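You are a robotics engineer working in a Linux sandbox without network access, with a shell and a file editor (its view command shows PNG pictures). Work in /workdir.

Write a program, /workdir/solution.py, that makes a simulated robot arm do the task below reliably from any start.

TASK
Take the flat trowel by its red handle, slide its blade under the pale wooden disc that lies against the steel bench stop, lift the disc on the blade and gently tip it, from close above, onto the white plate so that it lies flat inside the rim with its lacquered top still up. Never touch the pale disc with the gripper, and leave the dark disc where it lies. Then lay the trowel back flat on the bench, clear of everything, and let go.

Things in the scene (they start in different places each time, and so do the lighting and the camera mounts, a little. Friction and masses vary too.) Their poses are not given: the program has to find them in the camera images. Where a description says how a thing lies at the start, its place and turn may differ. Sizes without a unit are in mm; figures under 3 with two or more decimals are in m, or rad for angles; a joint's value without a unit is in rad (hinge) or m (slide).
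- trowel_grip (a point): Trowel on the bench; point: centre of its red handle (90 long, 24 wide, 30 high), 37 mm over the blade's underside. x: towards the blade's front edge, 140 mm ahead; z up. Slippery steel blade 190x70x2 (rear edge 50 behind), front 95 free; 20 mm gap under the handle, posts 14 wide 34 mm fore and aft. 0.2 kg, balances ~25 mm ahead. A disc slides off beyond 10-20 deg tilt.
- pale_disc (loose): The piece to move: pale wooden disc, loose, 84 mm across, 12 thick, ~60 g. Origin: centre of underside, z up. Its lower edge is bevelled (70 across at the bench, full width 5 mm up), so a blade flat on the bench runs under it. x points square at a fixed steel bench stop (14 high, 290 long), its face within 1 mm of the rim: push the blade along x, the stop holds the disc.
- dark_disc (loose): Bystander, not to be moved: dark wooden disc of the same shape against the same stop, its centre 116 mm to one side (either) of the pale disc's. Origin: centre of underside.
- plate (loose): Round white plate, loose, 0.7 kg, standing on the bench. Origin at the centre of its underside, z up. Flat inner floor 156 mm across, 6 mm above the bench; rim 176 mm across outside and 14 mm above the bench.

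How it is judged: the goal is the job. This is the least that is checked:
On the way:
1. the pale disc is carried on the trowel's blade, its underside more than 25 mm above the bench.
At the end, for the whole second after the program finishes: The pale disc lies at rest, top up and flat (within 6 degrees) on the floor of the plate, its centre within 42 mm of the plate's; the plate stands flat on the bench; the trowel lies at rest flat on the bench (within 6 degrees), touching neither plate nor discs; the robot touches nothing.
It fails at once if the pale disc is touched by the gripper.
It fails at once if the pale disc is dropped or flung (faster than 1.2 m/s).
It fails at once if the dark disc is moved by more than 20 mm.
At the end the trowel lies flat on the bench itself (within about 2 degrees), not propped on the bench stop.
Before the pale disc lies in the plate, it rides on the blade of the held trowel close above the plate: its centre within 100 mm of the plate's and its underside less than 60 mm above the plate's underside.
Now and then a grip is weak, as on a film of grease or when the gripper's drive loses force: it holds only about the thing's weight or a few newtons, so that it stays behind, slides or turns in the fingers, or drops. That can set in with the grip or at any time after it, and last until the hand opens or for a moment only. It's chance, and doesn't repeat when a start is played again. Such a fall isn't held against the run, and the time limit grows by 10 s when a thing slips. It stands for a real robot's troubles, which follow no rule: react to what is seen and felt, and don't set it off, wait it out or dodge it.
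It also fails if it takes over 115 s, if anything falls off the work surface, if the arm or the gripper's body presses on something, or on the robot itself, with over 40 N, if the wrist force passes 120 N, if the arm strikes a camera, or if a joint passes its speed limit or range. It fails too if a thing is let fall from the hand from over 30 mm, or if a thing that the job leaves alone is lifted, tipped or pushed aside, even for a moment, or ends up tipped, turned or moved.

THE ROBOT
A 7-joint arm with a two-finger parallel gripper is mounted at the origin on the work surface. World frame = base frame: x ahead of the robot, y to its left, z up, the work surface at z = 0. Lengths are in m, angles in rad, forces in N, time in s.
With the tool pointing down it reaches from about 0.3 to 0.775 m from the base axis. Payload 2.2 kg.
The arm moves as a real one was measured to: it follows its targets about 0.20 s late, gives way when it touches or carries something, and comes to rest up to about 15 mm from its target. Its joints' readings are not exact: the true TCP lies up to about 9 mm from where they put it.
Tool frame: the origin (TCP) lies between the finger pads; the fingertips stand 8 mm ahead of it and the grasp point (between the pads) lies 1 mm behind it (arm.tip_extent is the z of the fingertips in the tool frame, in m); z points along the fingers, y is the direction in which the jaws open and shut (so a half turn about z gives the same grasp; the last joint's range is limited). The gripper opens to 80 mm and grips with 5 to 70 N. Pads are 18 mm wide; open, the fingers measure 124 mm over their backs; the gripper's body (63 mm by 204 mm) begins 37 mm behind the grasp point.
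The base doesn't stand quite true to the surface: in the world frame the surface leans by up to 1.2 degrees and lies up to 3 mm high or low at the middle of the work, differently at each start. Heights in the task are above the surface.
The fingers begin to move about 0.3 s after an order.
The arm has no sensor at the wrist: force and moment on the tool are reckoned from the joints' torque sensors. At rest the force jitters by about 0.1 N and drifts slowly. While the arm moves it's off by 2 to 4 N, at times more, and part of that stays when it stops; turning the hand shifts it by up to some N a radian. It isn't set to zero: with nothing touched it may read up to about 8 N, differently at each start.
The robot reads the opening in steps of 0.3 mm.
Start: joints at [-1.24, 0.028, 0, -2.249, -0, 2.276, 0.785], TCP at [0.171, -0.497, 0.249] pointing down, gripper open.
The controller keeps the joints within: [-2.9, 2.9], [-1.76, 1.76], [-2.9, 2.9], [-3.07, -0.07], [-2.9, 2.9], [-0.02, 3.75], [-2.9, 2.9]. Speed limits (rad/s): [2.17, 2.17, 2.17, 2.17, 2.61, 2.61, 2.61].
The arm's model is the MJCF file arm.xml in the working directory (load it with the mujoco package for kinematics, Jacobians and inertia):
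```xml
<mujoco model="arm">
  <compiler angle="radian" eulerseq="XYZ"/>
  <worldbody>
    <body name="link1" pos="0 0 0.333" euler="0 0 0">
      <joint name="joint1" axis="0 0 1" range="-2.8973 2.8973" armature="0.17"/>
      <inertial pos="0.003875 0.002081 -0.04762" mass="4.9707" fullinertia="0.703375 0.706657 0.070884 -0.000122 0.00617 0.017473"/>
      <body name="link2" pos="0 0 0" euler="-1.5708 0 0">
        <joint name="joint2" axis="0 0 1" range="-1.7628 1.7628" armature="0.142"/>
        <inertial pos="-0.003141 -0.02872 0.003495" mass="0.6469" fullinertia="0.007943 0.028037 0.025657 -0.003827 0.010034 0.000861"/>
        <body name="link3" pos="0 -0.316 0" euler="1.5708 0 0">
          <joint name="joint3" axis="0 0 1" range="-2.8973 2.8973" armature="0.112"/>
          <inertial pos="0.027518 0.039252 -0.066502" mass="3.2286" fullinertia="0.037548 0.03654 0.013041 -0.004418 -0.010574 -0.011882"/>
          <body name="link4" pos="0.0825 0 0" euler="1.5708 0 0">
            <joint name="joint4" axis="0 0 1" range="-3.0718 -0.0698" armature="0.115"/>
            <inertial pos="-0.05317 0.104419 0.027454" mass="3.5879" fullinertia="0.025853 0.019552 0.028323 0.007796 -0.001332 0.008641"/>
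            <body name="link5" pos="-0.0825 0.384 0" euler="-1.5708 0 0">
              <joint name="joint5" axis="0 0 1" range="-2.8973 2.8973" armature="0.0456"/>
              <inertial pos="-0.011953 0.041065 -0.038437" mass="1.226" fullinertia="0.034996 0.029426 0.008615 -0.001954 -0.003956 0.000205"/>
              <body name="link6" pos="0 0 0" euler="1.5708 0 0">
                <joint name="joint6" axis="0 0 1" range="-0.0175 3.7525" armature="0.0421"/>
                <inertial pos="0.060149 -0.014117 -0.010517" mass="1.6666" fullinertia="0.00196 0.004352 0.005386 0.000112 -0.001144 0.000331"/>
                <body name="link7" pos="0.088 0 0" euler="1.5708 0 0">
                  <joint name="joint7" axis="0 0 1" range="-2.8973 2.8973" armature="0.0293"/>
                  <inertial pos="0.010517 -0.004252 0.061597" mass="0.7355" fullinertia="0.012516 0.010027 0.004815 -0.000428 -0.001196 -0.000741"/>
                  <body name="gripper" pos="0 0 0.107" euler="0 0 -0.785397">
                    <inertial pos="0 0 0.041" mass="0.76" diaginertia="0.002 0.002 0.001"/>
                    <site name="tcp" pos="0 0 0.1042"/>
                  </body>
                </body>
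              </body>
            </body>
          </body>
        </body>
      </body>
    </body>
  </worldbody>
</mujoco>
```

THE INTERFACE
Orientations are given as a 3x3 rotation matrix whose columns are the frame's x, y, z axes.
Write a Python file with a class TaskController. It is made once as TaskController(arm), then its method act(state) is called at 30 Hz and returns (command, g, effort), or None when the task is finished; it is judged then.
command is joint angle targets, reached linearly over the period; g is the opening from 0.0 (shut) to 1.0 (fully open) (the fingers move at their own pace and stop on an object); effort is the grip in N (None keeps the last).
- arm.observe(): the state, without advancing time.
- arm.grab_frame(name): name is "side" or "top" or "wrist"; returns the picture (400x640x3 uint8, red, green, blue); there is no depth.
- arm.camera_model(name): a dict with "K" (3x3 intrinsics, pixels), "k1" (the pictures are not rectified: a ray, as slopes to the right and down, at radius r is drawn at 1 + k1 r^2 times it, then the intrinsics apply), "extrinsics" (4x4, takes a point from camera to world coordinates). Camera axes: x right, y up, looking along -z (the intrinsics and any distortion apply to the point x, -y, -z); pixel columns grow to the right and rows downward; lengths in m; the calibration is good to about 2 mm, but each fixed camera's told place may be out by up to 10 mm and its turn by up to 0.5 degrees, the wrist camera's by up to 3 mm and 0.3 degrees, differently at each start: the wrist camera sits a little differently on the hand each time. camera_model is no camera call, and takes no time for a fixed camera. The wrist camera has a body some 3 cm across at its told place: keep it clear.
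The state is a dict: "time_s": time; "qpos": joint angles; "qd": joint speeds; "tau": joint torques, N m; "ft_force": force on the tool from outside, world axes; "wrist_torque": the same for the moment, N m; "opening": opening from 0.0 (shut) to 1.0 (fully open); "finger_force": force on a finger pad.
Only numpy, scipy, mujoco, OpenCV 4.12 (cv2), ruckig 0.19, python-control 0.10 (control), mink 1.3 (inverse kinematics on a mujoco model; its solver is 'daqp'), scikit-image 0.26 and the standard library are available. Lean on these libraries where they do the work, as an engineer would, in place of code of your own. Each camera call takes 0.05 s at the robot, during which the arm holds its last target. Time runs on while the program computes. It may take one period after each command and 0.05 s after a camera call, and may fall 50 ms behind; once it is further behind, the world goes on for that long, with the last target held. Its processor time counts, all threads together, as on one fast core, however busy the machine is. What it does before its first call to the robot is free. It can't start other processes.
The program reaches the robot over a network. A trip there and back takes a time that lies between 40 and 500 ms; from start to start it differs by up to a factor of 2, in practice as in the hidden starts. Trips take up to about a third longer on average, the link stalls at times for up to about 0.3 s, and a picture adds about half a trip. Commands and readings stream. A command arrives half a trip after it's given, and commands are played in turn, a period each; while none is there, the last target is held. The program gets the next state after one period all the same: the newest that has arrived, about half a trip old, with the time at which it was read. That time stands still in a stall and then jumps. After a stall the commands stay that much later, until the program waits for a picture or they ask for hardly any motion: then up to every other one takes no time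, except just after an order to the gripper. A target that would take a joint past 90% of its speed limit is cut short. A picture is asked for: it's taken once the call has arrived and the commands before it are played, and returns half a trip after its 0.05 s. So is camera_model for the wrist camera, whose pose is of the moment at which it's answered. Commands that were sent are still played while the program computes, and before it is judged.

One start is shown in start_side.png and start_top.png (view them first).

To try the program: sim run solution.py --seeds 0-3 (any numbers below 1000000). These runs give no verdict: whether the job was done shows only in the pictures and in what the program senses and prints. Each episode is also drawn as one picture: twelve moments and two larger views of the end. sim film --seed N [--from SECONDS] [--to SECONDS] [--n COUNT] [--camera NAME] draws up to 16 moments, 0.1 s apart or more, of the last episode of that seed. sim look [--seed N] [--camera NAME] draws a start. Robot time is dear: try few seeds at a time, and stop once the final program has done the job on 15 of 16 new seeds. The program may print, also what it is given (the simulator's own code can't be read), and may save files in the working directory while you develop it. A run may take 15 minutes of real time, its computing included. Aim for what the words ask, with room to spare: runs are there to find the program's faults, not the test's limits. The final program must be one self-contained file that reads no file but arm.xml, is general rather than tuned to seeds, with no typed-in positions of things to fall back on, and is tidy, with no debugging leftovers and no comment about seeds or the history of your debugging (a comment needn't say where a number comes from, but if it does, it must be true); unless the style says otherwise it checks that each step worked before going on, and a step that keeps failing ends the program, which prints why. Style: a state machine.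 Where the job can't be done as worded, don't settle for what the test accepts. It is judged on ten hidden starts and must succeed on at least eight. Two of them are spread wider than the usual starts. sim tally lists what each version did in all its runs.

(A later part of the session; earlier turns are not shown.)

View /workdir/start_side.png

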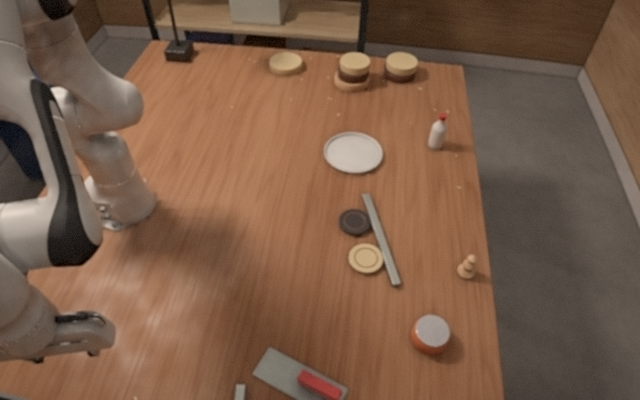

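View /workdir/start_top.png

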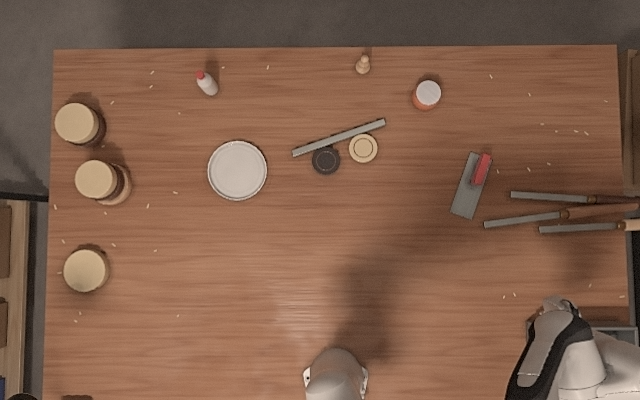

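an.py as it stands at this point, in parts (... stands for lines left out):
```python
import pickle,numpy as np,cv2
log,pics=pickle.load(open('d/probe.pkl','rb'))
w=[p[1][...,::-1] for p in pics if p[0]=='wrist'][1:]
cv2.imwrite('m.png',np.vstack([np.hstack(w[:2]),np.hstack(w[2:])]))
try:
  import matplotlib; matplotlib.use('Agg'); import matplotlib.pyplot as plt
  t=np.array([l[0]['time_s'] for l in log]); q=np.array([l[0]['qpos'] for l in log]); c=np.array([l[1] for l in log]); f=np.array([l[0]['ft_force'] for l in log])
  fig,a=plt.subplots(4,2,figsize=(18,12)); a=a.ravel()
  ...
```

```bash
cd /workdir; cat > solution.py <<'E'
"""Serve the pale disc onto the plate with the trowel, then lay the trowel down.

A state machine. Every state is a generator that yields once per control period, checks its
own result and returns the next state:

    SURVEY -> INSPECT -> GRASP -> SCOOP -> CARRY -> TIP -> STOW -> SURVEY -> DONE

A failed check leads to RECOVER, which puts the trowel down and lets go; SURVEY then finds
how things lie and the job goes on from there. A state that keeps failing ends the program.

Lengths are in m, angles in rad. Poses are 4x4 matrices. Pitch is positive nose down.
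"""
from collections import Counter, deque, namedtuple
from enum import Enum, auto

import cv2
import mink
import mujoco
import numpy as np
import ruckig
from scipy.interpolate import PchipInterpolator
from scipy.ndimage import gaussian_filter1d, map_coordinates
from scipy.optimize import least_squares
from scipy.spatial import cKDTree
from scipy.spatial.transform import Rotation

PERIOD = 1 / 30
DEG = np.pi / 180
TIME_LIMIT = 115.0
MAX_FAILURES = 3

# The things. The trowel's frame lies at the centre of its handle, x towards the blade's front
# edge; the other frames lie at the centre of the underside.
TIP = np.array([0.140, 0.0, -0.037])
BLADE_LENGTH, BLADE_HALF_WIDTH, BLADE_THICKNESS = 0.190, 0.035, 0.002
HANDLE_WIDTH = 0.024
DISC_RADIUS, DISC_SPACING = 0.042, 0.116
PLATE_RADIUS, PLATE_FLOOR_RADIUS, PLATE_FLOOR = 0.088, 0.078, 0.006
STOP_HALF_LENGTH, STOP_HALF_WIDTH = 0.145, 0.010
RIM_HEIGHT = 0.014
TROWEL_WEIGHT, DISC_WEIGHT = 2.0, 0.6

# The way the job is done.
FULL_OPENING = 0.080
GRIP_FORCE = 65.0
GRIP_POINT = np.array([0.029, 0.0, 0.001])
LOOK_HEIGHT = 0.15
CARRY_HEIGHT = 0.040
SCOOP_PITCH, MAX_SCOOP_PITCH = 4 * DEG, 19 * DEG
SCOOP_RUN_UP = 0.013
PRESS_DEPTH = 0.006
TIP_PITCH = 26 * DEG

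Pace = namedtuple("Pace", "speed acceleration")
FAST, BRISK, STEADY, SLOW = Pace(0.55, 1.2), Pace(0.32, 0.6), Pace(0.16, 0.3), Pace(0.045, 0.2)


class Trouble(Exception):
    """A step did not work."""


# ---------------------------------------------------------------------------------- geometry

def pose(position, yaw=0.0, pitch=0.0):
    result = np.eye(4)
    result[:3, :3] = Rotation.from_euler("ZY", [yaw, pitch]).as_matrix()
    result[:3, 3] = position
    return result


def transform(frame, points):
    return np.asarray(points) @ frame[:3, :3].T + frame[:3, 3]


def to_local(frame, points):
    return (np.asarray(points) - frame[:3, 3]) @ frame[:3, :3]


def yaw_of(frame):
    return np.arctan2(frame[1, 0], frame[0, 0])


def pitch_of(frame):
    return -np.arcsin(frame[2, 0])


def azimuth(point):
    return np.arctan2(point[1], point[0])


def radius(point):
    return np.hypot(point[0], point[1])


def heading(yaw):
    return np.array([np.cos(yaw), np.sin(yaw), 0.0])


def up(height):
    return np.array([0.0, 0.0, height])


def wrap(angle):
    return (angle + np.pi) % (2 * np.pi) - np.pi


def angle_between(first, second):
    return Rotation.from_matrix(first[:3, :3].T @ second[:3, :3]).magnitude()


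def trowel_at(tip, yaw, pitch=0.0):
    """The trowel's pose with the middle of its front edge at `tip`."""
    return pose(tip, yaw, pitch) @ pose(-TIP)


def box(xs, ys, zs):
    return np.array([[x, y, z] for x in xs for y in ys for z in zs])


def rings(size, heights, count=40):
    return np.array([size * heading(a) + up(z) for z in heights
                     for a in np.linspace(0, 2 * np.pi, count, endpoint=False)])


# A shape is a list of convex parts, nearest to the camera first, each with the colour cue that
# sets it off from its surroundings.
HANDLE = (box((-0.0445, 0.0445), (-0.0117, 0.0117), (-0.0146, 0.0146)), "red")
BLADE = (box((TIP[0] - BLADE_LENGTH, TIP[0]), (-BLADE_HALF_WIDTH, BLADE_HALF_WIDTH),
             (TIP[2], TIP[2] + BLADE_THICKNESS)), "grey")
TROWEL = [HANDLE, BLADE]
PALE_DISC = [(rings(DISC_RADIUS, (0.005, 0.012)), "yellow")]
PLATE = [(rings(PLATE_RADIUS, (0.008, RIM_HEIGHT)), "grey")]
STOP = [(box((-STOP_HALF_WIDTH, STOP_HALF_WIDTH), (-STOP_HALF_LENGTH, STOP_HALF_LENGTH),
             (0.0, RIM_HEIGHT)), "grey")]
FOOTPRINT = box(np.linspace(TIP[0] - BLADE_LENGTH, TIP[0], 11),
                np.linspace(-BLADE_HALF_WIDTH, BLADE_HALF_WIDTH, 5), (TIP[2],))

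# The tool points down at the grip point, with the wrist camera over the blade.
NOMINAL_GRIP = np.linalg.inv(pose(GRIP_POINT) @ np.diag([1.0, -1.0, -1.0, 1.0]))


# ------------------------------------------------------------------------------------ vision

Fit = namedtuple("Fit", "pose support")


class Picture:
    """A camera frame turned into colour cues, with the fitting of shapes to their edges."""

    MIN_STEP = {"red": 0.07, "yellow": 0.05, "grey": 0.10}

    def __init__(self, rgb, model, camera_pose):
        self.matrix, self.k1, self.pose = np.asarray(model["K"]), model["k1"], camera_pose
        log = np.log(cv2.GaussianBlur(rgb.astype(np.float32), (0, 0), 0.8) + 12)
        warm, amber = log[..., 0] - log[..., 1], log[..., 1] - log[..., 2]
        # Shade leaves these ratios alone; glare moves wood towards grey, but not towards red.
        red = 0.55 * warm - 0.83 * amber
        self.cues = {"red": red, "yellow": -red, "grey": -0.83 * warm - 0.55 * amber,
                     "bright": log[..., 1]}

    def slopes(self, points):
        local = to_local(self.pose, points)
        return local[..., :2] * [1, -1] / np.maximum(-local[..., 2:], 0.01)

    def project(self, points):
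        slopes = self.slopes(points)
        square = np.minimum((slopes ** 2).sum(-1, keepdims=True), 2.0)
        return slopes * (1 + self.k1 * square) * np.diag(self.matrix)[:2] + self.matrix[:2, 2]

    def sample(self, cue, pixels, mode="nearest"):
        return map_coordinates(self.cues[cue], [pixels[..., 1], pixels[..., 0]], order=1,
                               mode=mode)

    def _outline(self, shape, frame, covers):
        """Per part: its cue, visible silhouette points and their outward image normals."""
        size = np.array(self.cues["red"].shape[::-1])
        hulls = [cv2.convexHull(np.float32(self.project(cover))) for cover in covers]
        for corners, cue in shape:
            world = transform(frame, corners)
            loop = corners[cv2.convexHull(np.float32(self.slopes(world)), returnPoints=False)[:, 0]]
            sides = np.roll(loop, -1, axis=0) - loop
            lengths = np.linalg.norm(sides, axis=1)
            ends = np.cumsum(lengths)
            along = (np.arange(120) + 0.5) / 120 * ends[-1]
            side = np.searchsorted(ends, along)
            tangents = sides[side] / lengths[side, None]
            points = loop[side] + tangents * (along - ends[side] + lengths[side])[:, None]
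            pixels = self.project(transform(frame, points))
            step = self.project(transform(frame, points + 1e-4 * tangents)) - pixels
            normals = step[:, ::-1] * [1, -1] / (np.linalg.norm(step, axis=1)[:, None] + 1e-12)
            seen = ((pixels > 4) & (pixels < size - 5)).all(axis=1)
            for hull in hulls:
                seen &= np.array([cv2.pointPolygonTest(hull, tuple(p), True) < -3 for p in pixels])
            yield cue, points[seen], pixels[seen], normals[seen]
            hulls.append(cv2.convexHull(np.float32(self.project(world))))

    def _edges(self, cue, pixels, normals, reach):
        """Where the cue falls most steeply along each normal, and whether it falls enough."""
        offsets = np.arange(-reach - 3, reach + 3.1, 0.5)
        profiles = self.sample(cue, pixels[:, None] + offsets[:, None] * normals[:, None])
        fall = -gaussian_filter1d(profiles, 2.0, axis=1, order=1, mode="nearest") * 7
        best = np.argmax(fall * (1 - 0.4 * (offsets / offsets[-1]) ** 2), axis=1)
        found = fall[np.arange(len(best)), best] > self.MIN_STEP[cue]
        return pixels + offsets[best, None] * normals, found

    def fit(self, shape, guess, spread, reach, covers=()):
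        """Fit a shape to the edges within `reach` pixels of its guessed pose.

        `spread` is the guess's uncertainty (shift and turn in the shape's own frame), `covers`
        are convex point sets that hide it. The support is, for each part, the share of its
        visible outline that lies on an edge.
        """
        def placed(x):
            change = pose(x[:3] * spread[:3])
            change[:3, :3] = Rotation.from_rotvec(x[3:] * spread[3:]).as_matrix()
            return guess @ change

        x, spread, support = np.zeros(6), np.asarray(spread), [0.0] * len(shape)
        for window in np.maximum(reach * np.array([1, 0.7, 0.35, 0.15, 0, 0]), 3):
            matches = []
            for part, (cue, points, pixels, normals) in enumerate(
                    self._outline(shape, placed(x), covers)):
                edges, found = self._edges(cue, pixels, normals, window)
                close = found & (np.linalg.norm(edges - pixels, axis=1) < 2.1)
                support[part] = close.sum() / max(len(close), 12)
                matches.append((points[found], edges[found], normals[found]))
            points, edges, normals = (np.concatenate(column) for column in zip(*matches))
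            if len(points) < 10:
                return Fit(guess, [0.0] * len(shape))

            def residuals(x):
                miss = ((self.project(transform(placed(x), points)) - edges) * normals).sum(axis=1)
                robust = np.arcsinh(miss / (0.25 * window)) * 0.25 * window
                return np.r_[0.5 * robust, x]

            x = least_squares(residuals, x, max_nfev=8, ftol=1e-3).x
        return Fit(placed(x), support)


class BenchMap:
    """The top picture redrawn as a plan of the bench, in which the things are searched for."""

    CELL = 0.003
    XS, YS = np.arange(0.15, 0.84, CELL), np.arange(-0.66, 0.66, CELL)

    def __init__(self, picture):
        self.picture = picture
        self.cells = np.stack(np.meshgrid(self.XS, self.YS, [0.0], indexing="ij"), -1)[:, :, 0]
        self.cues = {cue: self._plan(cue, 0.01) for cue in picture.cues}
        ticks = np.arange(-40, 41) * self.CELL
        self.dx, self.dy = np.meshgrid(ticks, ticks, indexing="ij")

    def _plan(self, cue, height):
        plan = self.picture.sample(cue, self.picture.project(self.cells + up(height)))
        return plan - np.median(plan)

    @staticmethod
    def _contrast(plan, inside, outside):
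        kernel = inside / inside.sum() - outside / outside.sum()
        return cv2.filter2D(plan, -1, np.float32(kernel))

    def _spot(self, plan, size):
        distance = np.hypot(self.dx, self.dy) - size
        return self._contrast(plan, distance < -0.003, abs(distance - 0.010) < 0.006)

    def _peak(self, score, least, name):
        cell = np.unravel_index(np.argmax(score), score.shape)
        if score[cell] < least:
            raise Trouble(f"the top camera does not show the {name}")
        return self.cells[cell].copy()

    def _mean(self, plan, points):
        index = (points[..., :2] - [self.XS[0], self.YS[0]]) / self.CELL
        return map_coordinates(plan, np.moveaxis(index, -1, 0), order=1, mode="nearest").mean(-1)

    def _refine(self, shape, guess, turn=1e-3):
        spread = [0.01, 0.01, 0.001, 1e-3, 1e-3, turn]
        return self.picture.fit(shape, guess, spread, 5).pose

    def find_plate(self):
        white = np.minimum(self.cues["grey"], 0.35) - 2 * abs(self.cues["red"])
        rough = self._peak(self._spot(white, PLATE_RADIUS), 0.08, "plate")
        return self._refine(PLATE, pose(rough))[:3, 3]

    def find_pale_disc(self):
        yellow = np.clip(self.cues["yellow"], 0.0, 0.15)
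        rough = self._peak(self._spot(yellow, DISC_RADIUS), 0.05, "pale disc")
        return self._refine(PALE_DISC, pose(rough))[:3, 3]

    def find_dark_disc(self, pale):
        score = self._spot(self.cues["grey"] - 0.5 * self.cues["bright"], DISC_RADIUS)
        beside = abs(np.linalg.norm(self.cells - pale, axis=2) - DISC_SPACING) < 0.008
        return self._peak(score * beside, 0.10, "dark disc")

    def find_stop(self, pale, dark):
        """The stop's pose, its x pointing away from the discs that lie against it."""
        bar = box((0.0,), np.linspace(-STOP_HALF_LENGTH, STOP_HALF_LENGTH, 40), (0.0,))
        guesses = [pose((pale + dark) / 2, azimuth(dark - pale) + side * np.pi / 2 + turn)
                   @ pose([DISC_RADIUS + STOP_HALF_WIDTH, shift, 0.0])
                   for side in (-1, 1) for turn in np.array([-3, 0, 3]) * DEG
                   for shift in np.linspace(-0.03, 0.03, 7)]
        best = max(guesses, key=lambda g: self._mean(self.cues["grey"], transform(g, bar)))
        return self._refine(STOP, best, 0.05)

    def find_trowel(self):
        red = np.clip(self._plan("red", 0.045), 0.0, 0.25)
        steel = np.minimum(self.cues["grey"] + 2 * np.maximum(self.cues["yellow"], 0), 0.3)
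        front = FOOTPRINT[FOOTPRINT[:, 0] > 0.06] * [0.95, 0.7, 1]
        beside = box(np.linspace(0.06, 0.14, 5), (-0.05, 0.05), (0.0,))
        candidates = []
        for yaw in np.arange(0, np.pi, 10 * DEG):
            along = abs(self.dx * np.cos(yaw) + self.dy * np.sin(yaw))
            across = abs(self.dy * np.cos(yaw) - self.dx * np.sin(yaw))
            inside = (along < 0.045) & (across < 0.012)
            score = self._contrast(red, inside, (along < 0.06) & (across < 0.035) & ~inside)
            cell = np.unravel_index(np.argmax(score), score.shape)
            for direction in (yaw, yaw + np.pi):
                guess = pose(self.cells[cell] - up(TIP[2]), direction)
                blade = (self._mean(steel, transform(guess, front))
                         - 0.5 * self._mean(steel, transform(guess, beside)))
                candidates.append((score[cell] + 0.3 * blade, score[cell], guess))
        _, redness, best = max(candidates, key=lambda c: c[0])
        if redness < 0.03:
            raise Trouble("the top camera does not show the trowel")
        return self._refine(TROWEL, best, 0.1)

    def clutter(self, trowel):
        """A function giving the share of some points that lie on or near anything but wood."""
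        odd = (abs(self.cues["red"]) > 0.09) | (self.cues["grey"] > 0.22)
        local = to_local(trowel, self.cells)
        odd &= (abs(local[..., 0] - 0.045) > 0.115) | (abs(local[..., 1]) > 0.055)
        odd = cv2.morphologyEx(np.uint8(odd), cv2.MORPH_OPEN, np.ones((3, 3), np.uint8))
        near = np.float32(cv2.distanceTransform(1 - odd, cv2.DIST_L2, 3) * self.CELL < 0.035)
        return lambda points: self._mean(near, points)


# ---------------------------------------------------------------------------------- planning

Scoop = namedtuple("Scoop", "yaw start advances pitches firm")


class Scene:
    """Where the things are believed to be, and the choices that follow from it."""

    def __init__(self):
        self.plate = self.pale = self.dark = self.stop = self.trowel = self.clutter = None

    def disc_in_plate(self):
        return radius(self.pale - self.plate) < PLATE_FLOOR_RADIUS - 0.035

    def outlines(self):
        stop = box((-STOP_HALF_WIDTH, STOP_HALF_WIDTH),
                   np.linspace(-STOP_HALF_LENGTH, STOP_HALF_LENGTH, 40), (0.0,))
        plate = [rings(share * PLATE_RADIUS, (0.0,), 90) for share in (0.4, 0.7, 1.0)]
        return {"stop": transform(self.stop, stop), "plate": self.plate + np.concatenate(plate),
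                "dark": self.dark + rings(DISC_RADIUS, (0.0,)),
                "pale": self.pale + rings(DISC_RADIUS, (0.0,))}

    def clearance(self, footprints, without=()):
        """The gap between trowel footprints and the nearest thing."""
        points = np.concatenate([p for name, p in self.outlines().items() if name not in without])
        return cKDTree(points[:, :2]).query(footprints[..., :2])[0].min(axis=-1)

    def _pushes(self):
        """Ways to push the disc against something: (backstop, yaw, disc travel, tip travel)."""
        x, y, _ = to_local(self.stop, self.pale)
        gap = -STOP_HALF_WIDTH - x
        for skew in np.arange(-25, 26, 5) * DEG:
            travel = max(gap - DISC_RADIUS, 0.0) / np.cos(skew)
            if gap > 0.03 and abs(y + travel * np.sin(skew)) < STOP_HALF_LENGTH - 0.025:
                reach = gap / np.cos(skew) - BLADE_HALF_WIDTH * abs(np.tan(skew))
                yield "stop", yaw_of(self.stop) + skew, travel, reach, abs(skew)
        gap = radius(self.plate - self.pale) - PLATE_RADIUS
        yield ("plate", azimuth(self.plate - self.pale), max(gap - DISC_RADIUS, 0.0),
               gap - 0.006, 60 * DEG)

    def plan_scoop(self):
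        """The push that is squarest and flattest while the blade clears all else.

        The disc normally lies against the stop. If it has slipped off elsewhere, it is pushed
        back to the stop or against the outside of the plate.
        """
        outlines, options = self.outlines(), []
        for backstop, yaw, travel, reach, penalty in self._pushes():
            others = [p for name, p in outlines.items() if name not in (backstop, "pale")]
            x, y, _ = to_local(pose(self.pale, yaw), np.concatenate(others)).T
            if np.hypot(x - np.clip(x, 0, travel), y).min() < DISC_RADIUS + 0.008 * (travel > 0.01):
                continue
            run_up = DISC_RADIUS + SCOOP_RUN_UP
            advances = np.linspace(0, run_up + reach, 16)
            behind = advances[:, None] - run_up - x[abs(y) < BLADE_HALF_WIDTH + 0.010]
            under = (behind > -0.005) & (behind < BLADE_LENGTH + 0.015)
            needed = (np.arctan2(RIM_HEIGHT + 0.006, behind) * under).max(axis=1, initial=SCOOP_PITCH)
            pitches = np.maximum.accumulate(needed[::-1])[::-1]
            start = self.pale - run_up * heading(yaw)
            hands = [radius(start + (a - TIP[0] + GRIP_POINT[0]) * heading(yaw)) for a in advances]
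            if pitches[0] <= MAX_SCOOP_PITCH and 0.28 < min(hands) and max(hands) < 0.74:
                cost = penalty + 1.5 * pitches[0] + 4 * penalty * (penalty - 15 * DEG) * (
                    15 * DEG < penalty < 30 * DEG) + 3 * travel
                options.append((cost, Scoop(yaw, start, advances, pitches, backstop == "stop")))
        if not options:
            raise Trouble("there is no clear way to slide the blade under the disc")
        return min(options, key=lambda option: option[0])[1]

    def plan_tip(self, trowel):
        """The yaw at which to tip: little turning, and the hand well within reach."""
        def cost(yaw):
            hands = [radius(self.plate - back * heading(yaw)) for back in (0.05, 0.15)]
            strain = max(0.37 - min(hands), 0) + max(max(hands) - 0.62, 0)
            return abs(wrap(yaw - yaw_of(trowel))) + abs(yaw - azimuth(self.plate)) + 40 * strain

        return min(azimuth(self.plate) + np.arange(-90, 91, 10) * DEG, key=cost)

    def plan_rest(self, trowel, margin, without=()):
        """The nearest pose on bare bench that leaves `margin` around the trowel."""
        here = trowel[:3, 3] * [1, 1, 0]
        spots = [r * heading(a) for r in np.arange(0.36, 0.61, 0.03)
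                 for a in np.arange(-0.9, 0.91, 0.075)]
        places = [(here, yaw_of(trowel))] + [(spot, azimuth(spot) + turn) for spot in spots
                                             for turn in np.arange(-90, 91, 22.5) * DEG]
        spots, yaws = (np.array(column) for column in zip(*places))
        turns = Rotation.from_euler("z", yaws[:, None]).as_matrix()
        footprints = spots[:, None] + FOOTPRINT @ turns.transpose(0, 2, 1)
        cost = (np.linalg.norm(spots - here, axis=1) + 0.12 * abs(wrap(yaws - yaw_of(trowel)))
                + 30 * np.maximum(margin - self.clearance(footprints, without), 0)
                + 30 * margin * self.clutter(footprints))
        best = np.argmin(cost)
        return spots[best], yaws[best]

    def bench_height(self, point):
        """The bench's height near a point, from the things measured on it."""
        marks = np.array([self.plate, self.stop[:3, 3], transform(self.trowel, TIP)])
        weights = 1 / (((marks - point)[:, :2] ** 2).sum(axis=1) + 0.05 ** 2)
        return np.average(np.clip(marks[:, 2], -0.015, 0.015), weights=weights)


# ------------------------------------------------------------------------------------ motion

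class Kinematics:
    LIMIT_MARGIN = 0.12

    def __init__(self):
        self.model = mujoco.MjModel.from_xml_path("arm.xml")
        self.config = mink.Configuration(self.model)
        self.task = mink.FrameTask("tcp", "site", position_cost=1.0, orientation_cost=0.4)
        self.posture = mink.PostureTask(self.model, cost=np.array([1, 1, 3, 1, 2, 1, 1]) * 1e-3)
        self.limits = [mink.ConfigurationLimit(self.model,
                                               min_distance_from_limits=self.LIMIT_MARGIN)]

    def tool(self, q):
        self.config.update(q)
        return self.config.get_transform_frame_to_world("tcp", "site").as_matrix()

    def jacobian(self, q):
        self.config.update(q)
        jacobian = np.zeros((6, 7))
        mujoco.mj_jacSite(self.model, self.config.data, jacobian[:3], jacobian[3:],
                          self.model.site("tcp").id)
        return jacobian

    @staticmethod
    def wound(tool):
        """The tool's yaw, counted in the turn that the last joint's range allows."""
        middle = azimuth(tool[:3, 3]) + np.pi / 4
        return middle + wrap(yaw_of(tool) - middle)

    def solve(self, tool, start, posture, steps):
        self.config.update(start)
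        self.task.set_target(mink.SE3.from_matrix(tool))
        self.posture.set_target(posture)
        for _ in range(steps):
            step = mink.solve_ik(self.config, [self.task, self.posture], 1.0, "daqp",
                                 damping=1e-5, limits=self.limits)
            self.config.integrate_inplace(step / max(1.0, abs(step).max() / 0.3), 1.0)
            if abs(step).max() < 1e-3:
                break
        if np.linalg.norm(self.task.compute_error(self.config) * [1, 1, 1, .1, .1, .1]) > 0.004:
            raise Trouble(f"the arm cannot reach {tool[:3, 3].round(3)}")
        return self.config.q

    def solve_afresh(self, tool):
        side = azimuth(tool[:3, 3])
        last = np.clip(np.pi / 4 + side - self.wound(tool), -2.6, 2.6)
        seed = np.array([side, 0.4, 0.0, -2.2, 0.0, 2.6, last])
        return self.solve(tool, seed, seed, 60)


class Servo:
    """Turns a joint reference into targets that make the soft, sticky arm follow it.

    The arm is modelled as joint springs and a spring at the tool, with dry joint friction.
    Friction and load are fed forward; in free space an integrator removes what is left.
    """

    JOINT_STIFFNESS = np.diag([48.0, 36.0, 60.0, 30.0, 42.0, 30.0, 12.0])
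    TOOL_STIFFNESS = np.diag([330.0, 330.0, 330.0, 11.0, 11.0, 11.0])
    FRICTION = 0.85 * np.array([0.8, 1.1, 0.65, 0.8, 0.8, 0.75, 0.39])
    MAX_TRIM = np.array([1.5, 3.0, 1.5, 2.0, 0.8, 0.8, 0.4])

    def __init__(self, kinematics, q):
        self.kinematics = kinematics
        self.reference = q.copy()
        self.history = deque([q.copy()], maxlen=60)
        self.direction, self.trim = np.zeros(7), np.zeros(7)
        self.load, self.lag, self.free = 0.0, 0.4, True

    def target(self, q):
        self.direction = np.clip(self.direction + (self.reference - self.history[-1]) / 0.002, -1, 1)
        self.history.append(self.reference.copy())
        jacobian = self.kinematics.jacobian(self.reference)
        stiffness = self.JOINT_STIFFNESS + jacobian.T @ self.TOOL_STIFFNESS @ jacobian
        if self.free:
            self._integrate(q, stiffness)
        torque = self.FRICTION * self.direction + self.trim + self.load * jacobian[2]
        low, high = self.kinematics.model.jnt_range.T
        return np.clip(self.reference + np.linalg.solve(stiffness, torque), low + 0.06, high - 0.06)

    def _integrate(self, q, stiffness):
        """Integrate the distance from the recent path, which does not depend on the link's delay."""
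        path = np.array(self.history)[-int((self.lag + 0.4) / PERIOD):]
        errors = path - q
        nearest = np.argmin(np.einsum("ij,jk,ik->i", errors, stiffness, errors))
        motion = np.gradient(path, axis=0)[nearest]
        error, speed = errors[nearest], np.linalg.norm(motion) / PERIOD
        if speed > 0.02:
            error = error - motion * (motion @ stiffness @ error) / (motion @ stiffness @ motion)
        gain = 0.75 / (self.lag + 0.25) / (1 + (speed / 0.4) ** 2)
        self.trim = np.clip(self.trim + gain * PERIOD * stiffness @ error,
                            -self.MAX_TRIM, self.MAX_TRIM)


class Robot:
    """The arm, hand and cameras. Its actions are generators that yield once per period."""

    JOINT_LEVER = 0.36
    TURN_LEVER = 0.13

    def __init__(self, arm, kinematics):
        self.arm, self.kinematics = arm, kinematics
        self.state = arm.observe()
        self.home = np.array(self.state["qpos"])
        self.servo = Servo(kinematics, self.home)
        self.opening, self.holding = 1.0, False
        self.grip = NOMINAL_GRIP
        self.delays = deque(maxlen=5)
        self.top_model, self.wrist_model = arm.camera_model("top"), arm.camera_model("wrist")
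        self.mount = np.linalg.inv(self.tool()) @ self.wrist_model["extrinsics"]

    def command(self):
        return self.servo.target(self.state["qpos"]), self.opening, GRIP_FORCE

    def tool(self):
        return self.kinematics.tool(self.state["qpos"])

    def trowel(self):
        """The pose of the trowel in the hand, or of where it would be."""
        return self.tool() @ self.grip

    def aim(self):
        """The trowel pose that the arm is being sent to."""
        return self.kinematics.tool(self.servo.reference) @ self.grip

    def gap(self):
        return self.state["opening"] * FULL_OPENING

    def picture(self, camera):
        before = self.state["time_s"]
        rgb = self.arm.grab_frame(camera)
        self.state = self.arm.observe()
        self.delays.append(self.state["time_s"] - before)
        self.servo.lag = np.clip(np.median(self.delays), 0.2, 0.9)
        if camera == "top":
            return Picture(rgb, self.top_model, np.asarray(self.top_model["extrinsics"]))
        return Picture(rgb, self.wrist_model, self.tool() @ self.mount)

    def tick(self):
        yield
        if self.holding and self.gap() < HANDLE_WIDTH - 0.005:
            raise Trouble("the handle has left the fingers")

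    def wait(self, seconds):
        for _ in range(round(seconds / PERIOD)):
            yield from self.tick()

    def settle(self, tolerance=np.inf):
        """Wait for the arm to stop, and a little longer if it is not yet within tolerance."""
        yield from self.wait(self.servo.lag)
        still = 0
        for count in range(75):
            still = still + 1 if abs(self.state["qd"]).max() < 0.02 else 0
            error = np.linalg.norm(transform(self.trowel(), TIP / 2) - transform(self.aim(), TIP / 2))
            arrived = abs(self.state["qpos"] - self.servo.reference).max() < 0.06
            if still >= 3 and arrived and (error < tolerance or count > 45):
                return
            yield from self.tick()

    def _play(self, joints, pace, max_force):
        """Run through a joint path, timed so that neither the tool nor a joint is too quick."""
        tools = [self.kinematics.tool(q) for q in joints]
        lengths = [max(np.hypot(np.linalg.norm(b[:3, 3] - a[:3, 3]),
                                self.TURN_LEVER * angle_between(a, b)),
                       self.JOINT_LEVER * abs(step).max() * pace.speed / FAST.speed, 1e-6)
                   for a, b, step in zip(tools, tools[1:], np.diff(joints, axis=0))]
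        path = PchipInterpolator(np.r_[0, np.cumsum(lengths)], joints)
        request, timing = ruckig.InputParameter(1), ruckig.Trajectory(1)
        request.target_position = [sum(lengths)]
        request.max_velocity, request.max_acceleration = [pace.speed], [pace.acceleration]
        request.max_jerk = [8 * pace.acceleration]
        ruckig.Ruckig(1).calculate(request, timing)
        forces = deque(maxlen=4)
        baseline = np.array(self.state["ft_force"])
        for time in np.arange(PERIOD, timing.duration + PERIOD, PERIOD):
            self.servo.reference = path(timing.at_time(min(time, timing.duration))[0][0])
            yield from self.tick()
            forces.append(self.state["ft_force"] - baseline)
            if np.linalg.norm(np.sum(forces, axis=0)) / forces.maxlen > max_force:
                self.servo.reference = np.array(self.state["qpos"])
                raise Trouble("the hand met something in its way")

    def follow(self, trowel_poses, pace, goal=None, max_force=24.0):
        """Take the trowel frame through closely spaced poses."""
        start, to_tool = self.servo.reference, np.linalg.inv(self.grip)
        joints = [start]
        for count, trowel in enumerate(trowel_poses, 1):
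            posture = joints[-1] if goal is None else start + (goal - start) * count / len(trowel_poses)
            joints.append(self.kinematics.solve(trowel @ to_tool, joints[-1], posture, 12))
        yield from self._play(np.array(joints), pace, max_force)

    def move_tip(self, tip, yaw, pitch, pace):
        """Move the blade's front edge along a straight line."""
        aim = self.aim()
        start = np.r_[transform(aim, TIP), yaw + wrap(yaw_of(aim) - yaw), pitch_of(aim)]
        steps = np.linspace(start, np.r_[tip, yaw, pitch], 7)[1:]
        yield from self.follow([trowel_at(s[:3], s[3], s[4]) for s in steps], pace)

    def rise_to(self, height, pace):
        """Go straight up until the blade's front edge is at least at this height."""
        aim = self.aim()
        rise = height - transform(aim, TIP)[2]
        if rise > 0.003:
            yield from self.follow([pose(up(z)) @ aim for z in np.linspace(0, rise, 7)[1:]], pace)

    def travel(self, target, pace):
        """Swing the trowel frame round the base, drawing in from the bench's far side on the way."""
        def polar(trowel):
            point, yaw = trowel[:3, 3], self.kinematics.wound(trowel @ to_tool)
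            yaw += wrap(yaw_of(trowel) - yaw)
            return np.array([radius(point), azimuth(point), point[2], yaw, pitch_of(trowel)])

        to_tool = np.linalg.inv(self.grip)
        start, end = polar(self.aim()), polar(target)
        start[3] += 2 * np.pi * np.round((self._wound_now() - start[3]) / (2 * np.pi))
        sweep = min(abs(end[1] - start[1]) + 0.3 * abs(end[3] - start[3]), 1.0)
        inwards = max((start[0] + end[0]) / 2 - 0.42, 0.0) * sweep * self.holding
        poses = []
        for share in np.linspace(0, 1, 21)[1:]:
            r, side, z, yaw, pitch = start + share * (end - start)
            poses.append(pose((r - inwards * np.sin(np.pi * share)) * heading(side) + up(z), yaw, pitch))
        yield from self.follow(poses, pace, self.kinematics.solve_afresh(target @ to_tool))

    def _wound_now(self):
        q = self.servo.reference
        return azimuth(self.kinematics.tool(q)[:3, 3]) + np.pi / 4 - q[6]

    def swing_to(self, joints):
        """A quick move of the empty hand between two places well above the bench."""
        if abs(joints - self.servo.reference).max() > 0.01:
            yield from self._play(np.linspace(self.servo.reference, joints, 8), FAST, 35.0)

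    def touch_down(self, tip, yaw, pitch):
        """Lower the blade until it stops following, and return the height at which it rests."""
        self.servo.free = False
        for depth in (0.009, 0.015, 0.022):
            yield from self.move_tip(tip - up(depth), yaw, pitch, SLOW)
            yield from self.settle()
            height = transform(self.trowel(), TIP)[2]
            if height - (tip[2] - depth) > PRESS_DEPTH:
                return height
        raise Trouble("the blade did not meet the bench")

    def set_fingers(self, opening):
        self.holding, self.opening, self.servo.free = False, opening, False
        yield from self.wait(self.servo.lag + 0.4)
        gaps = deque(maxlen=6)
        for _ in range(75):
            gaps.append(self.gap())
            done = self.gap() > 0.06 if opening else np.ptp(gaps) < 0.0005 and self.gap() < 0.05
            if done and len(gaps) == gaps.maxlen:
                return
            yield
        raise Trouble("the fingers do not move as told")


# ----------------------------------------------------------------------------- state machine

class State(Enum):
    SURVEY = auto()
    INSPECT = auto()
    GRASP = auto()
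    SCOOP = auto()
    CARRY = auto()
    TIP = auto()
    STOW = auto()
    RECOVER = auto()
    DONE = auto()


class TaskController:
    ON_BENCH = [0.02, 0.02, 0.015, 1e-3, 1e-3, 1e-3]
    LYING = [0.02, 0.02, 0.015, 0.04, 0.04, 0.15]
    IN_HAND = [0.008, 0.004, 0.008, 0.01, 0.12, 0.015]
    FINGERS = box((-0.013, 0.013), (-0.045, 0.045), (-0.03, 0.01))

    def __init__(self, arm):
        self.robot = Robot(arm, Kinematics())
        self.scene = Scene()
        self.surveyed = {}
        self.to_inspect = []
        self.stowed = False
        self.machine = self._run()

    def act(self, state):
        self.robot.state = state
        if next(self.machine, State.DONE) is State.DONE:
            return None
        return self.robot.command()

    def _run(self):
        steps = {State.SURVEY: self.survey, State.INSPECT: self.inspect, State.GRASP: self.grasp,
                 State.SCOOP: self.scoop, State.CARRY: self.carry, State.TIP: self.tip,
                 State.STOW: self.stow, State.RECOVER: self.recover}
        state, failures = State.SURVEY, Counter()
        while state is not State.DONE:
            self._say(state.name)
            try:
                state = yield from steps[state]()
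            except Trouble as trouble:
                failures[state] += 1
                self._say(f"{state.name} failed: {trouble}")
                if failures[state] >= MAX_FAILURES:
                    self._say(f"giving up: {state.name} failed {MAX_FAILURES} times")
                    return
                state = State.RECOVER
        self._say("done: the disc lies in the plate and the trowel on the bench")

    def _say(self, text):
        print(f"{self.robot.state['time_s']:6.1f} s  {text}")

    # States

    def survey(self):
        """With the arm out of the way, find everything in the top picture."""
        robot, scene = self.robot, self.scene
        if self.surveyed:
            yield from robot.swing_to(robot.home)
            yield from robot.wait(0.3)
        bench = BenchMap(robot.picture("top"))
        seen = {"plate": bench.find_plate(), "pale": bench.find_pale_disc()}
        scene.trowel = bench.find_trowel()
        if scene.stop is None:
            scene.dark = bench.find_dark_disc(seen["pale"])
            scene.stop = bench.find_stop(seen["pale"], scene.dark)
            scene.clutter = bench.clutter(scene.trowel)
        for name, place in seen.items():
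            if name not in self.surveyed or radius(place - self.surveyed[name]) > 0.004:
                self.surveyed[name] = place
                setattr(scene, name, place)
                self.to_inspect += [name] * (name not in self.to_inspect)
        if radius(seen["pale"] - seen["plate"]) > PLATE_FLOOR_RADIUS - 0.035:
            return State.INSPECT
        scene.pale = scene.plate + seen["pale"] - seen["plate"]
        clear = scene.clearance(transform(scene.trowel, FOOTPRINT)) > 0.015
        no_time = robot.state["time_s"] > TIME_LIMIT - 20
        return State.DONE if clear and (self.stowed or no_time) else State.GRASP

    def inspect(self):
        """Measure the plate and the disc from close by, as the arm's own joints place them."""
        scene = self.scene
        while self.to_inspect:
            name = self.to_inspect[0]
            rough = getattr(scene, name)
            shape, yaw = (PLATE, azimuth(rough)) if name == "plate" else (PALE_DISC, yaw_of(scene.stop))
            height = LOOK_HEIGHT + 0.02 * (name == "plate")
            picture = yield from self._look_from(rough - 0.02 * heading(yaw), yaw, height)
            fit = picture.fit(shape, pose(rough), self.ON_BENCH, 40)
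            if fit.support[0] < 0.5:
                raise Trouble(f"the wrist camera does not show the {name} one of the things")
            place = fit.pose[:3, 3]
            setattr(scene, name, place)
            if name == "pale" and not self.anchored:
                scene.dark = scene.dark + place - rough
                scene.stop = pose(place - rough) @ scene.stop
                self.anchored = True
            self.to_inspect.pop(0)
        return State.GRASP

    anchored = False

    def grasp(self):
        robot, scene = self.robot, self.scene
        self.stowed = False
        picture = yield from self._look_from(transform(scene.trowel, [0.045, 0, 0]),
                                             yaw_of(scene.trowel), LOOK_HEIGHT)
        disc = scene.pale + PALE_DISC[0][0]
        fit = picture.fit(TROWEL, scene.trowel, self.LYING, 40, [disc])
        if fit.support[0] < 0.5 or fit.support[1] < 0.2:
            raise Trouble("the wrist camera does not show the trowel")
        scene.trowel, yaw = fit.pose, yaw_of(fit.pose)
        level = pose(transform(fit.pose, GRIP_POINT), yaw) @ pose(-GRIP_POINT)
        tip = transform(level, TIP)
        yield from robot.move_tip(tip + up(0.035), yaw, 0.0, BRISK)
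        yield from robot.move_tip(tip, yaw, 0.0, STEADY)
        yield from robot.settle(0.003)
        yield from robot.set_fingers(0.0)
        if abs(robot.gap() - HANDLE_WIDTH) > 0.004:
            raise Trouble(f"the fingers closed to {robot.gap() * 1e3:.0f} mm, not on the handle")
        robot.holding = True
        closed = NOMINAL_GRIP @ pose(np.zeros(3), 0.0, pitch_of(fit.pose) - pitch_of(robot.trowel()))
        robot.grip = closed
        place = self._check_hold(0.010, 6 * DEG)
        if place is not None and not self._rides(place) and not scene.disc_in_plate():
            yield from self._shed()
            raise Trouble("the disc lay on the blade's edge and was let off it")
        yield from self._lift(loaded=place is not None)
        self._check_hold()
        if scene.disc_in_plate():
            return State.STOW
        return State.SCOOP if place is None else State.CARRY

    def scoop(self):
        robot, scene = self.robot, self.scene
        plan = scene.plan_scoop()
        yaw, forward = plan.yaw, heading(plan.yaw)
        yield from robot.travel(trowel_at(plan.start + up(CARRY_HEIGHT), yaw), BRISK)
        yield from robot.move_tip(plan.start + up(0.015), yaw, plan.pitches[0], STEADY)
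        yield from robot.settle(0.003)
        self._check_hold()
        bench = yield from robot.touch_down(plan.start, yaw, plan.pitches[0])
        if bench - plan.start[2] > 0.009:
            raise Trouble("the blade came down on something")
        start = plan.start * [1, 1, 0] + up(bench - PRESS_DEPTH)
        advances = plan.advances * (1 + 0.005 * plan.firm / plan.advances[-1])
        yield from robot.follow([trowel_at(start + a * forward, yaw, pitch)
                                 for a, pitch in zip(advances, plan.pitches)], SLOW, max_force=16.0)
        yield from robot.settle()
        place = self._check_hold(0.005, 7 * DEG)
        if place is None or not self._rides(place):
            raise Trouble("the blade did not get under the disc")
        yield from self._lift(loaded=True, back=0.010)
        self._check_load()
        return State.CARRY

    def carry(self):
        robot, scene = self.robot, self.scene
        yaw = scene.plan_tip(robot.aim())
        tip = scene.plate + 0.025 * heading(yaw) + up(CARRY_HEIGHT - 0.005)
        yield from robot.travel(trowel_at(tip, yaw), STEADY)
        yield from robot.settle()
        self._check_load()
        return State.TIP

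    def tip(self):
        """Set the front edge just over the plate's floor, let the disc slide, draw the blade out."""
        robot, scene = self.robot, self.scene
        yaw = yaw_of(robot.aim())
        forward, floor = heading(yaw), scene.plate + up(PLATE_FLOOR + 0.003)
        yield from robot.move_tip(floor + 0.025 * forward + up(0.002), yaw, 8 * DEG, SLOW)
        robot.servo.free = False
        yield from robot.move_tip(floor + 0.025 * forward, yaw, TIP_PITCH, Pace(0.035, 0.15))
        robot.servo.load = TROWEL_WEIGHT
        yield from robot.wait(0.3)
        yield from robot.move_tip(floor - 0.045 * forward, yaw, TIP_PITCH, SLOW)
        yield from robot.move_tip(floor - 0.062 * forward + up(0.011), yaw, TIP_PITCH, SLOW)
        robot.servo.free = True
        yield from robot.move_tip(floor - 0.070 * forward + up(CARRY_HEIGHT), yaw, 10 * DEG, STEADY)
        yield from robot.settle()
        if self._check_hold() is not None:
            raise Trouble("the disc is still on the blade")
        scene.pale = scene.plate
        return State.STOW

    def stow(self):
        yield from self._put_down(0.05, BRISK)
        self.stowed = True
        return State.SURVEY

    def recover(self):
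        """Put the trowel down if the hand still has it, and get clear. A new grip starts afresh."""
        robot = self.robot
        robot.holding = robot.opening == 0.0 and robot.gap() > HANDLE_WIDTH - 0.005
        if robot.holding:
            yield from robot.settle()
            fit = self._measure_grip(robot.picture("wrist"))
            if fit.support[0] > 0.5:
                robot.grip = np.linalg.inv(robot.tool()) @ fit.pose
            lowest = transform(robot.trowel(), FOOTPRINT)[:, 2].min()
            if lowest - self.scene.bench_height(robot.tool()[:3, 3]) > 0.008:
                yield from self._put_down(0.015, STEADY, without=("pale",))
                return State.SURVEY
        yield from self._let_go()
        return State.SURVEY

    # Steps shared between states

    def _look_from(self, point, yaw, height):
        robot = self.robot
        tool = pose([point[0], point[1], height], yaw) @ np.diag([1.0, -1.0, -1.0, 1.0])
        yield from robot.swing_to(robot.kinematics.solve_afresh(tool))
        yield from robot.settle()
        return robot.picture("wrist")

    def _lift(self, loaded, back=0.0):
        robot = self.robot
        tip, yaw = transform(robot.trowel(), TIP), yaw_of(robot.aim())
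        tip -= back * heading(yaw)
        if back:
            yield from robot.move_tip(tip + up(0.002), yaw, pitch_of(robot.aim()), SLOW)
        robot.servo.load = TROWEL_WEIGHT + DISC_WEIGHT * loaded
        tip[2] = max(self.scene.bench_height(tip) + CARRY_HEIGHT, tip[2] + 0.025)
        yield from robot.move_tip(tip, yaw, 0.0, STEADY)
        robot.servo.free = True
        yield from robot.settle()

    def _shed(self):
        """Draw the blade out from under a disc that lies only partly on it."""
        robot = self.robot
        tip, yaw = transform(robot.trowel(), TIP), yaw_of(robot.aim())
        robot.servo.load = TROWEL_WEIGHT
        yield from robot.move_tip(tip, yaw, TIP_PITCH, SLOW)
        yield from robot.move_tip(tip - 0.07 * heading(yaw), yaw, TIP_PITCH, SLOW)
        yield from robot.move_tip(tip - 0.08 * heading(yaw) + up(0.03), yaw, 0.0, STEADY)

    def _put_down(self, margin, pace, without=()):
        robot, scene = self.robot, self.scene
        spot, yaw = scene.plan_rest(robot.aim(), margin, without)
        tip = spot + TIP[0] * heading(yaw) + up(scene.bench_height(spot))
        robot.servo.free = True
        yield from robot.travel(trowel_at(tip + up(CARRY_HEIGHT), yaw), pace)
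        yield from robot.move_tip(tip + up(0.012), yaw, 0.0, STEADY)
        yield from robot.touch_down(tip, yaw, 0.0)
        yield from self._let_go()

    def _let_go(self):
        robot = self.robot
        robot.holding, robot.servo.load = False, 0.0
        yield from robot.follow([robot.trowel()], STEADY)
        yield from robot.set_fingers(1.0)
        robot.grip, robot.servo.free = NOMINAL_GRIP, True
        yield from robot.rise_to(LOOK_HEIGHT + TIP[2], BRISK)

    # Checks with the wrist camera

    def _measure_grip(self, picture, covers=()):
        """Fit the trowel between the fingers, trying other slants if it is not as expected."""
        robot, fits = self.robot, []
        covers = list(covers)
        for slant in np.array([0, 12, -12, 24, -24]) * DEG:
            guess = robot.trowel() @ pose(GRIP_POINT, 0.0, slant) @ pose(-GRIP_POINT)
            fits.append(picture.fit(TROWEL, guess, self.IN_HAND, 36, covers))
            if fits[-1].support[0] > 0.6:
                break
        return max(fits, key=lambda fit: sum(fit.support))

    def _check_hold(self, max_shift=0.004, max_turn=4 * DEG):
        """Update the trowel's pose in the hand; return the disc's place on the blade, if any."""
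        robot = self.robot
        picture, expected = robot.picture("wrist"), robot.trowel()
        seat = expected @ pose(TIP + [-DISC_RADIUS, 0.0, BLADE_THICKNESS])
        disc = picture.fit(PALE_DISC, seat, [0.03, 0.02, 0.006, 0.02, 0.02, 1e-3], 110)
        covers = [transform(disc.pose, PALE_DISC[0][0])] if disc.support[0] > 0.5 else []
        fit = self._measure_grip(picture, covers)
        if fit.support[0] < 0.5:
            raise Trouble("the handle is not where the fingers took it")
        shift = np.linalg.norm(transform(fit.pose, GRIP_POINT) - transform(expected, GRIP_POINT))
        turn = angle_between(fit.pose, expected)
        if shift > max_shift or turn > max_turn:
            raise Trouble(f"the trowel slipped by {shift * 1e3:.0f} mm and {turn / DEG:.0f} degrees")
        if fit.support[1] > 0.3:
            robot.grip = np.linalg.inv(robot.tool()) @ fit.pose
        if not covers:
            return None
        place = to_local(robot.trowel(), disc.pose[:3, 3]) - TIP
        touching = (place[0] < DISC_RADIUS - 0.010 and place[2] > -0.008
                    and abs(place[1]) < DISC_RADIUS + BLADE_HALF_WIDTH - 0.010)
        return place if touching else None

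    @staticmethod
    def _rides(place):
        """Whether a disc at this place, measured from the front edge, is safely on the blade."""
        return place[0] < -0.012 and abs(place[1]) < 0.024

    def _check_load(self):
        if self._check_hold() is None:
            raise Trouble("the disc is not on the blade")
E
cat > t_top.py <<'E'
import pickle,time,numpy as np,cv2,solution as S
log,pics=pickle.load(open('d/probe.pkl','rb')); model=pics[0][2]
def draw(im,pic,shape,T,col=(0,255,0)):
    for cue,pts,pix,n in pic._outline(shape,T,[]):
        for p in pix: cv2.circle(im,tuple(np.int32(p.round())),0,col,-1)
out=[]
for i in range(61):
    im=cv2.imread(f'tops/{i}.png'); t=time.process_time()
    pic=S.Picture(im[...,::-1],model,model['extrinsics']); b=S.BenchMap(pic)
    pk=[]; o=b._peak
    b._peak=lambda s,l,n:(pk.append(round(float(s.max()),3)),o(s,l,n))[1]
    sc=S.Scene()
    try:
        sc.plate=b.find_plate(); sc.pale=b.find_pale_disc(); sc.dark=b.find_dark_disc(sc.pale); sc.stop=b.find_stop(sc.pale,sc.dark); sc.trowel=b.find_trowel(); sc.clutter=b.clutter(sc.trowel)
        t=time.process_time()-t
        draw(im,pic,S.PLATE,S.pose(sc.plate)); draw(im,pic,S.PALE_DISC,S.pose(sc.pale),(255,0,0)); draw(im,pic,S.PALE_DISC,S.pose(sc.dark)); draw(im,pic,S.STOP,sc.stop); draw(im,pic,S.TROWEL,sc.trowel)
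        p=sc.plan_scoop(); draw(im,pic,S.TROWEL[1:],S.trowel_at(p.start,p.yaw),(0,255,255))
        end=S.trowel_at(p.start+p.advances[-1]*S.heading(p.yaw),p.yaw); y=sc.plan_tip(end); T=S.trowel_at(sc.plate-.07*S.heading(y),y); draw(im,pic,S.TROWEL[1:],T,(255,0,255))
        sp,yy=sc.plan_rest(T,.05); draw(im,pic,S.TROWEL[1:],S.pose(sp+S.up(.037),yy),(255,255,0))
        print(i,pk,'t%.2f'%t,'gap %.1f'%(1e3*(-S.to_local(sc.stop,sc.pale)[0]-.052)),'skew %.0f pitch %.0f-%.0f'%(np.degrees(S.wrap(p.yaw-S.yaw_of(sc.stop))),*np.degrees(p.pitches[[0,-1]])),sc.pale[:2].round(2),sc.plate[:2].round(2),sc.trowel[:2,3].round(2))
        pickle.dump((sc.plate,sc.pale,sc.dark,sc.stop,sc.trowel),open(f'd/scene{i}.pkl','wb'))
    except S.Trouble as e: print(i,pk,e)
    out.append(cv2.putText(im[70:340,130:530].copy(),str(i),(5,260),0,.7,(255,255,255),2))
for k in (0,1): cv2.imwrite(f'm{k}.png',np.vstack([np.hstack(out[i:i+5]) for i in range(1+30*k,30*k+31,5)]))
E
python t_top.py
```

```text
0 [0.287, 0.051, 0.337] t0.28 gap -3.0 skew 0 pitch 4-4 [ 0.67 -0.11] [0.59 0.26] [ 0.61 -0.44]
1 [0.24, 0.07, 0.313] t0.28 gap 6.8 skew 0 pitch 4-4 [ 0.62 -0.07] [ 0.52 -0.21] [0.59 0.31]
2 [0.246, 0.047] the top camera does not show the pale disc
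3 [0.24, 0.055, 0.239] there is no clear way to slide the blade under the disc
4 [0.254, 0.064, 0.333] t0.27 gap -0.7 skew 0 pitch 4-4 [ 0.65 -0.1 ] [0.58 0.22] [ 0.54 -0.29]
5 [0.248, 0.063, 0.281] t0.27 gap -0.9 skew 0 pitch 4-4 [0.59 0.12] [ 0.5  -0.39] [0.57 0.31]
6 [0.201, 0.045] the top camera does not show the pale disc
7 [0.197, 0.058, 0.19] t0.27 gap 7.9 skew 0 pitch 4-4 [ 0.68 -0.03] [0.51 0.19] [ 0.45 -0.29]
8 [0.258, 0.063, 0.275] t0.28 gap 2.2 skew 0 pitch 4-4 [0.64 0.07] [0.51 0.29] [ 0.47 -0.29]
9 [0.242, 0.053, 0.309] t0.27 gap 2.3 skew 0 pitch 4-4 [0.67 0.03] [0.53 0.29] [ 0.48 -0.32]
10 [0.242, 0.069, 0.278] t0.27 gap 5.2 skew 0 pitch 4-4 [ 0.68 -0.13] [0.48 0.16] [ 0.48 -0.26]
11 [0.255, 0.046] the top camera does not show the pale disc
12 [0.295, 0.054, 0.3] t0.26 gap 2.6 skew 0 pitch 4-4 [ 0.56 -0.01] [0.63 0.33] [ 0.5  -0.45]
13 [0.204, 0.057, 0.24] t0.28 gap 4.7 skew 0 pitch 4-4 [ 0.6  -0.04] [0.57 0.33] [ 0.42 -0.29]
14 [0.25, 0.06, 0.198] t0.27 gap 4.0 skew 0 pitch 4-4 [ 0.57 -0.05] [ 0.56 -0.39] [0.48 0.15]
15 [0.204, 0.062, 0.213] t0.25 gap 5.3 skew 0 pitch 4-4 [0.65 0.08] [0.46 0.29] [ 0.55 -0.33]
16 [0.258, 0.058, 0.32] t0.26 gap 3.6 skew 0 pitch 4-4 [ 0.55 -0.17] [0.44 0.18] [ 0.45 -0.42]
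17 [0.202, 0.052, 0.225] t0.25 gap -3.4 skew 0 pitch 4-4 [0.68 0.03] [0.52 0.27] [ 0.54 -0.29]
18 [0.231, 0.058, 0.302] t0.26 gap -1.9 skew 0 pitch 16-7 [0.6  0.13] [0.41 0.23] [ 0.65 -0.18]
19 [0.188, 0.059, 0.306] t0.25 gap 2.9 skew 0 pitch 4-4 [ 0.66 -0.01] [ 0.42 -0.39] [0.4  0.37]
20 [0.231, 0.074, 0.294] t0.25 gap 1.2 skew 0 pitch 4-4 [ 0.69 -0.  ] [0.39 0.36] [ 0.48 -0.33]
21 [0.236, 0.061, 0.213] t0.25 gap 5.8 skew 0 pitch 4-4 [0.6  0.17] [ 0.53 -0.16] [0.53 0.36]
22 [0.217, 0.073, 0.274] t0.26 gap 5.0 skew 0 pitch 4-4 [0.7  0.03] [ 0.56 -0.28] [0.65 0.24]
23 [0.246, 0.058, 0.257] t0.26 gap 4.4 skew 0 pitch 4-4 [ 0.62 -0.02] [0.62 0.27] [ 0.56 -0.25]
24 [0.214, 0.049] the top camera does not show the pale disc
25 [0.197, 0.056, 0.217] t0.25 gap 1.9 skew 0 pitch 4-4 [ 0.65 -0.07] [0.53 0.28] [ 0.56 -0.32]
26 [0.201, 0.044] the top camera does not show the pale disc
27 [0.267, 0.064, 0.245] t0.23 gap 6.8 skew 0 pitch 4-4 [ 0.67 -0.07] [0.39 0.4 ] [ 0.63 -0.3 ]
28 [0.258, 0.055, 0.292] t0.24 gap 2.5 skew 0 pitch 4-4 [0.57 0.01] [ 0.49 -0.27] [0.54 0.29]
29 [0.264, 0.047] the top camera does not show the pale disc
30 [0.273, 0.066, 0.306] t0.25 gap 3.7 skew 0 pitch 4-4 [ 0.69 -0.02] [ 0.53 -0.38] [0.52 0.22]
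31 [0.191, 0.064, 0.256] t0.26 gap 5.2 skew 0 pitch 4-4 [ 0.67 -0.16] [0.44 0.14] [ 0.43 -0.27]
32 [0.228, 0.064, 0.31] t0.24 gap 0.9 skew 0 pitch 4-4 [0.65 0.03] [0.47 0.25] [ 0.55 -0.34]
33 [0.276, 0.051, 0.321] t0.25 gap -1.2 skew 0 pitch 4-4 [ 0.69 -0.05] [0.53 0.19] [ 0.5 -0.4]
34 [0.235, 0.064, 0.227] t0.25 gap 2.6 skew 0 pitch 4-4 [0.61 0.15] [0.47 0.36] [ 0.48 -0.25]
35 [0.181, 0.06, 0.231] t0.24 gap -0.6 skew 0 pitch 4-4 [ 0.56 -0.06] [ 0.58 -0.42] [0.52 0.17]
36 [0.248, 0.052, 0.202] t0.22 gap 7.8 skew 0 pitch 4-4 [ 0.58 -0.06] [ 0.47 -0.36] [0.52 0.39]
37 [0.198, 0.033] the top camera does not show the pale disc
38 [0.245, 0.06, 0.255] t0.23 gap 6.5 skew 0 pitch 4-4 [ 0.58 -0.04] [0.4  0.38] [ 0.42 -0.21]
39 [0.256, 0.059, 0.286] t0.22 gap 6.8 skew 0 pitch 4-4 [0.64 0.06] [ 0.47 -0.33] [0.54 0.31]
40 [0.176, 0.075, 0.239] t0.24 gap 6.6 skew 0 pitch 4-4 [0.61 0.08] [ 0.43 -0.28] [0.44 0.37]
41 [0.208, 0.067, 0.197] t0.26 gap 3.8 skew 0 pitch 4-4 [0.64 0.03] [ 0.6  -0.32] [0.53 0.46]
42 [0.25, 0.052, 0.201] t0.26 gap 3.6 skew 0 pitch 4-4 [ 0.65 -0.05] [0.45 0.32] [ 0.51 -0.29]
43 [0.22, 0.067, 0.297] t0.25 gap 6.0 skew -15 pitch 4-4 [ 0.67 -0.07] [ 0.55 -0.22] [0.49 0.23]
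44 [0.251, 0.048] the top camera does not show the pale disc
45 [0.224, 0.071, 0.313] t0.25 gap 3.6 skew 0 pitch 4-4 [0.66 0.04] [ 0.53 -0.29] [0.54 0.3 ]
46 [0.247, 0.052, 0.306] t0.26 gap -1.0 skew 0 pitch 4-4 [ 0.59 -0.06] [0.44 0.41] [ 0.48 -0.27]
47 [0.283, 0.064, 0.316] t0.26 gap 4.7 skew 0 pitch 4-4 [ 0.56 -0.13] [ 0.48 -0.34] [0.52 0.31]
48 [0.27, 0.07, 0.334] t0.26 gap 1.8 skew 0 pitch 4-4 [0.68 0.06] [0.56 0.22] [ 0.5  -0.36]
49 [0.24, 0.052, 0.251] t0.27 gap 4.9 skew 0 pitch 4-4 [ 0.68 -0.09] [ 0.46 -0.29] [0.5  0.25]
50 [0.25, 0.052, 0.285] t0.27 gap -2.8 skew 0 pitch 4-4 [ 0.64 -0.07] [0.5  0.32] [ 0.58 -0.39]
51 [0.238, 0.073, 0.278] t0.28 gap 7.4 skew 0 pitch 4-4 [0.69 0.04] [0.5 0.3] [ 0.55 -0.34]
52 [0.236, 0.045] the top camera does not show the pale disc
53 [0.217, 0.072, 0.317] t0.26 gap 1.5 skew 0 pitch 4-4 [0.61 0.1 ] [0.53 0.27] [ 0.42 -0.24]
54 [0.27, 0.064, 0.218] t0.27 gap -0.9 skew 0 pitch 4-4 [ 0.56 -0.02] [0.5  0.25] [ 0.58 -0.4 ]
55 [0.232, 0.069, 0.277] t0.27 gap 6.0 skew 0 pitch 4-4 [ 0.69 -0.03] [ 0.57 -0.43] [0.59 0.39]
56 [0.215, 0.055, 0.321] t0.26 gap 4.1 skew 0 pitch 4-4 [ 0.71 -0.1 ] [0.41 0.33] [ 0.49 -0.3 ]
57 [0.277, 0.064, 0.275] t0.26 gap 3.5 skew 0 pitch 4-4 [ 0.62 -0.01] [0.41 0.28] [ 0.58 -0.32]
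58 [0.199, 0.058, 0.222] t0.27 gap -2.6 skew 0 pitch 4-4 [0.71 0.02] [ 0.59 -0.25] [0.55 0.4 ]
59 [0.241, 0.066, 0.303] t0.26 gap 2.8 skew 0 pitch 4-4 [ 0.66 -0.01] [ 0.45 -0.41] [0.55 0.28]
60 [0.213, 0.054, 0.208] t0.25 gap -0.7 skew 0 pitch 4-4 [0.67 0.01] [ 0.64 -0.33] [0.6 0.3]
```

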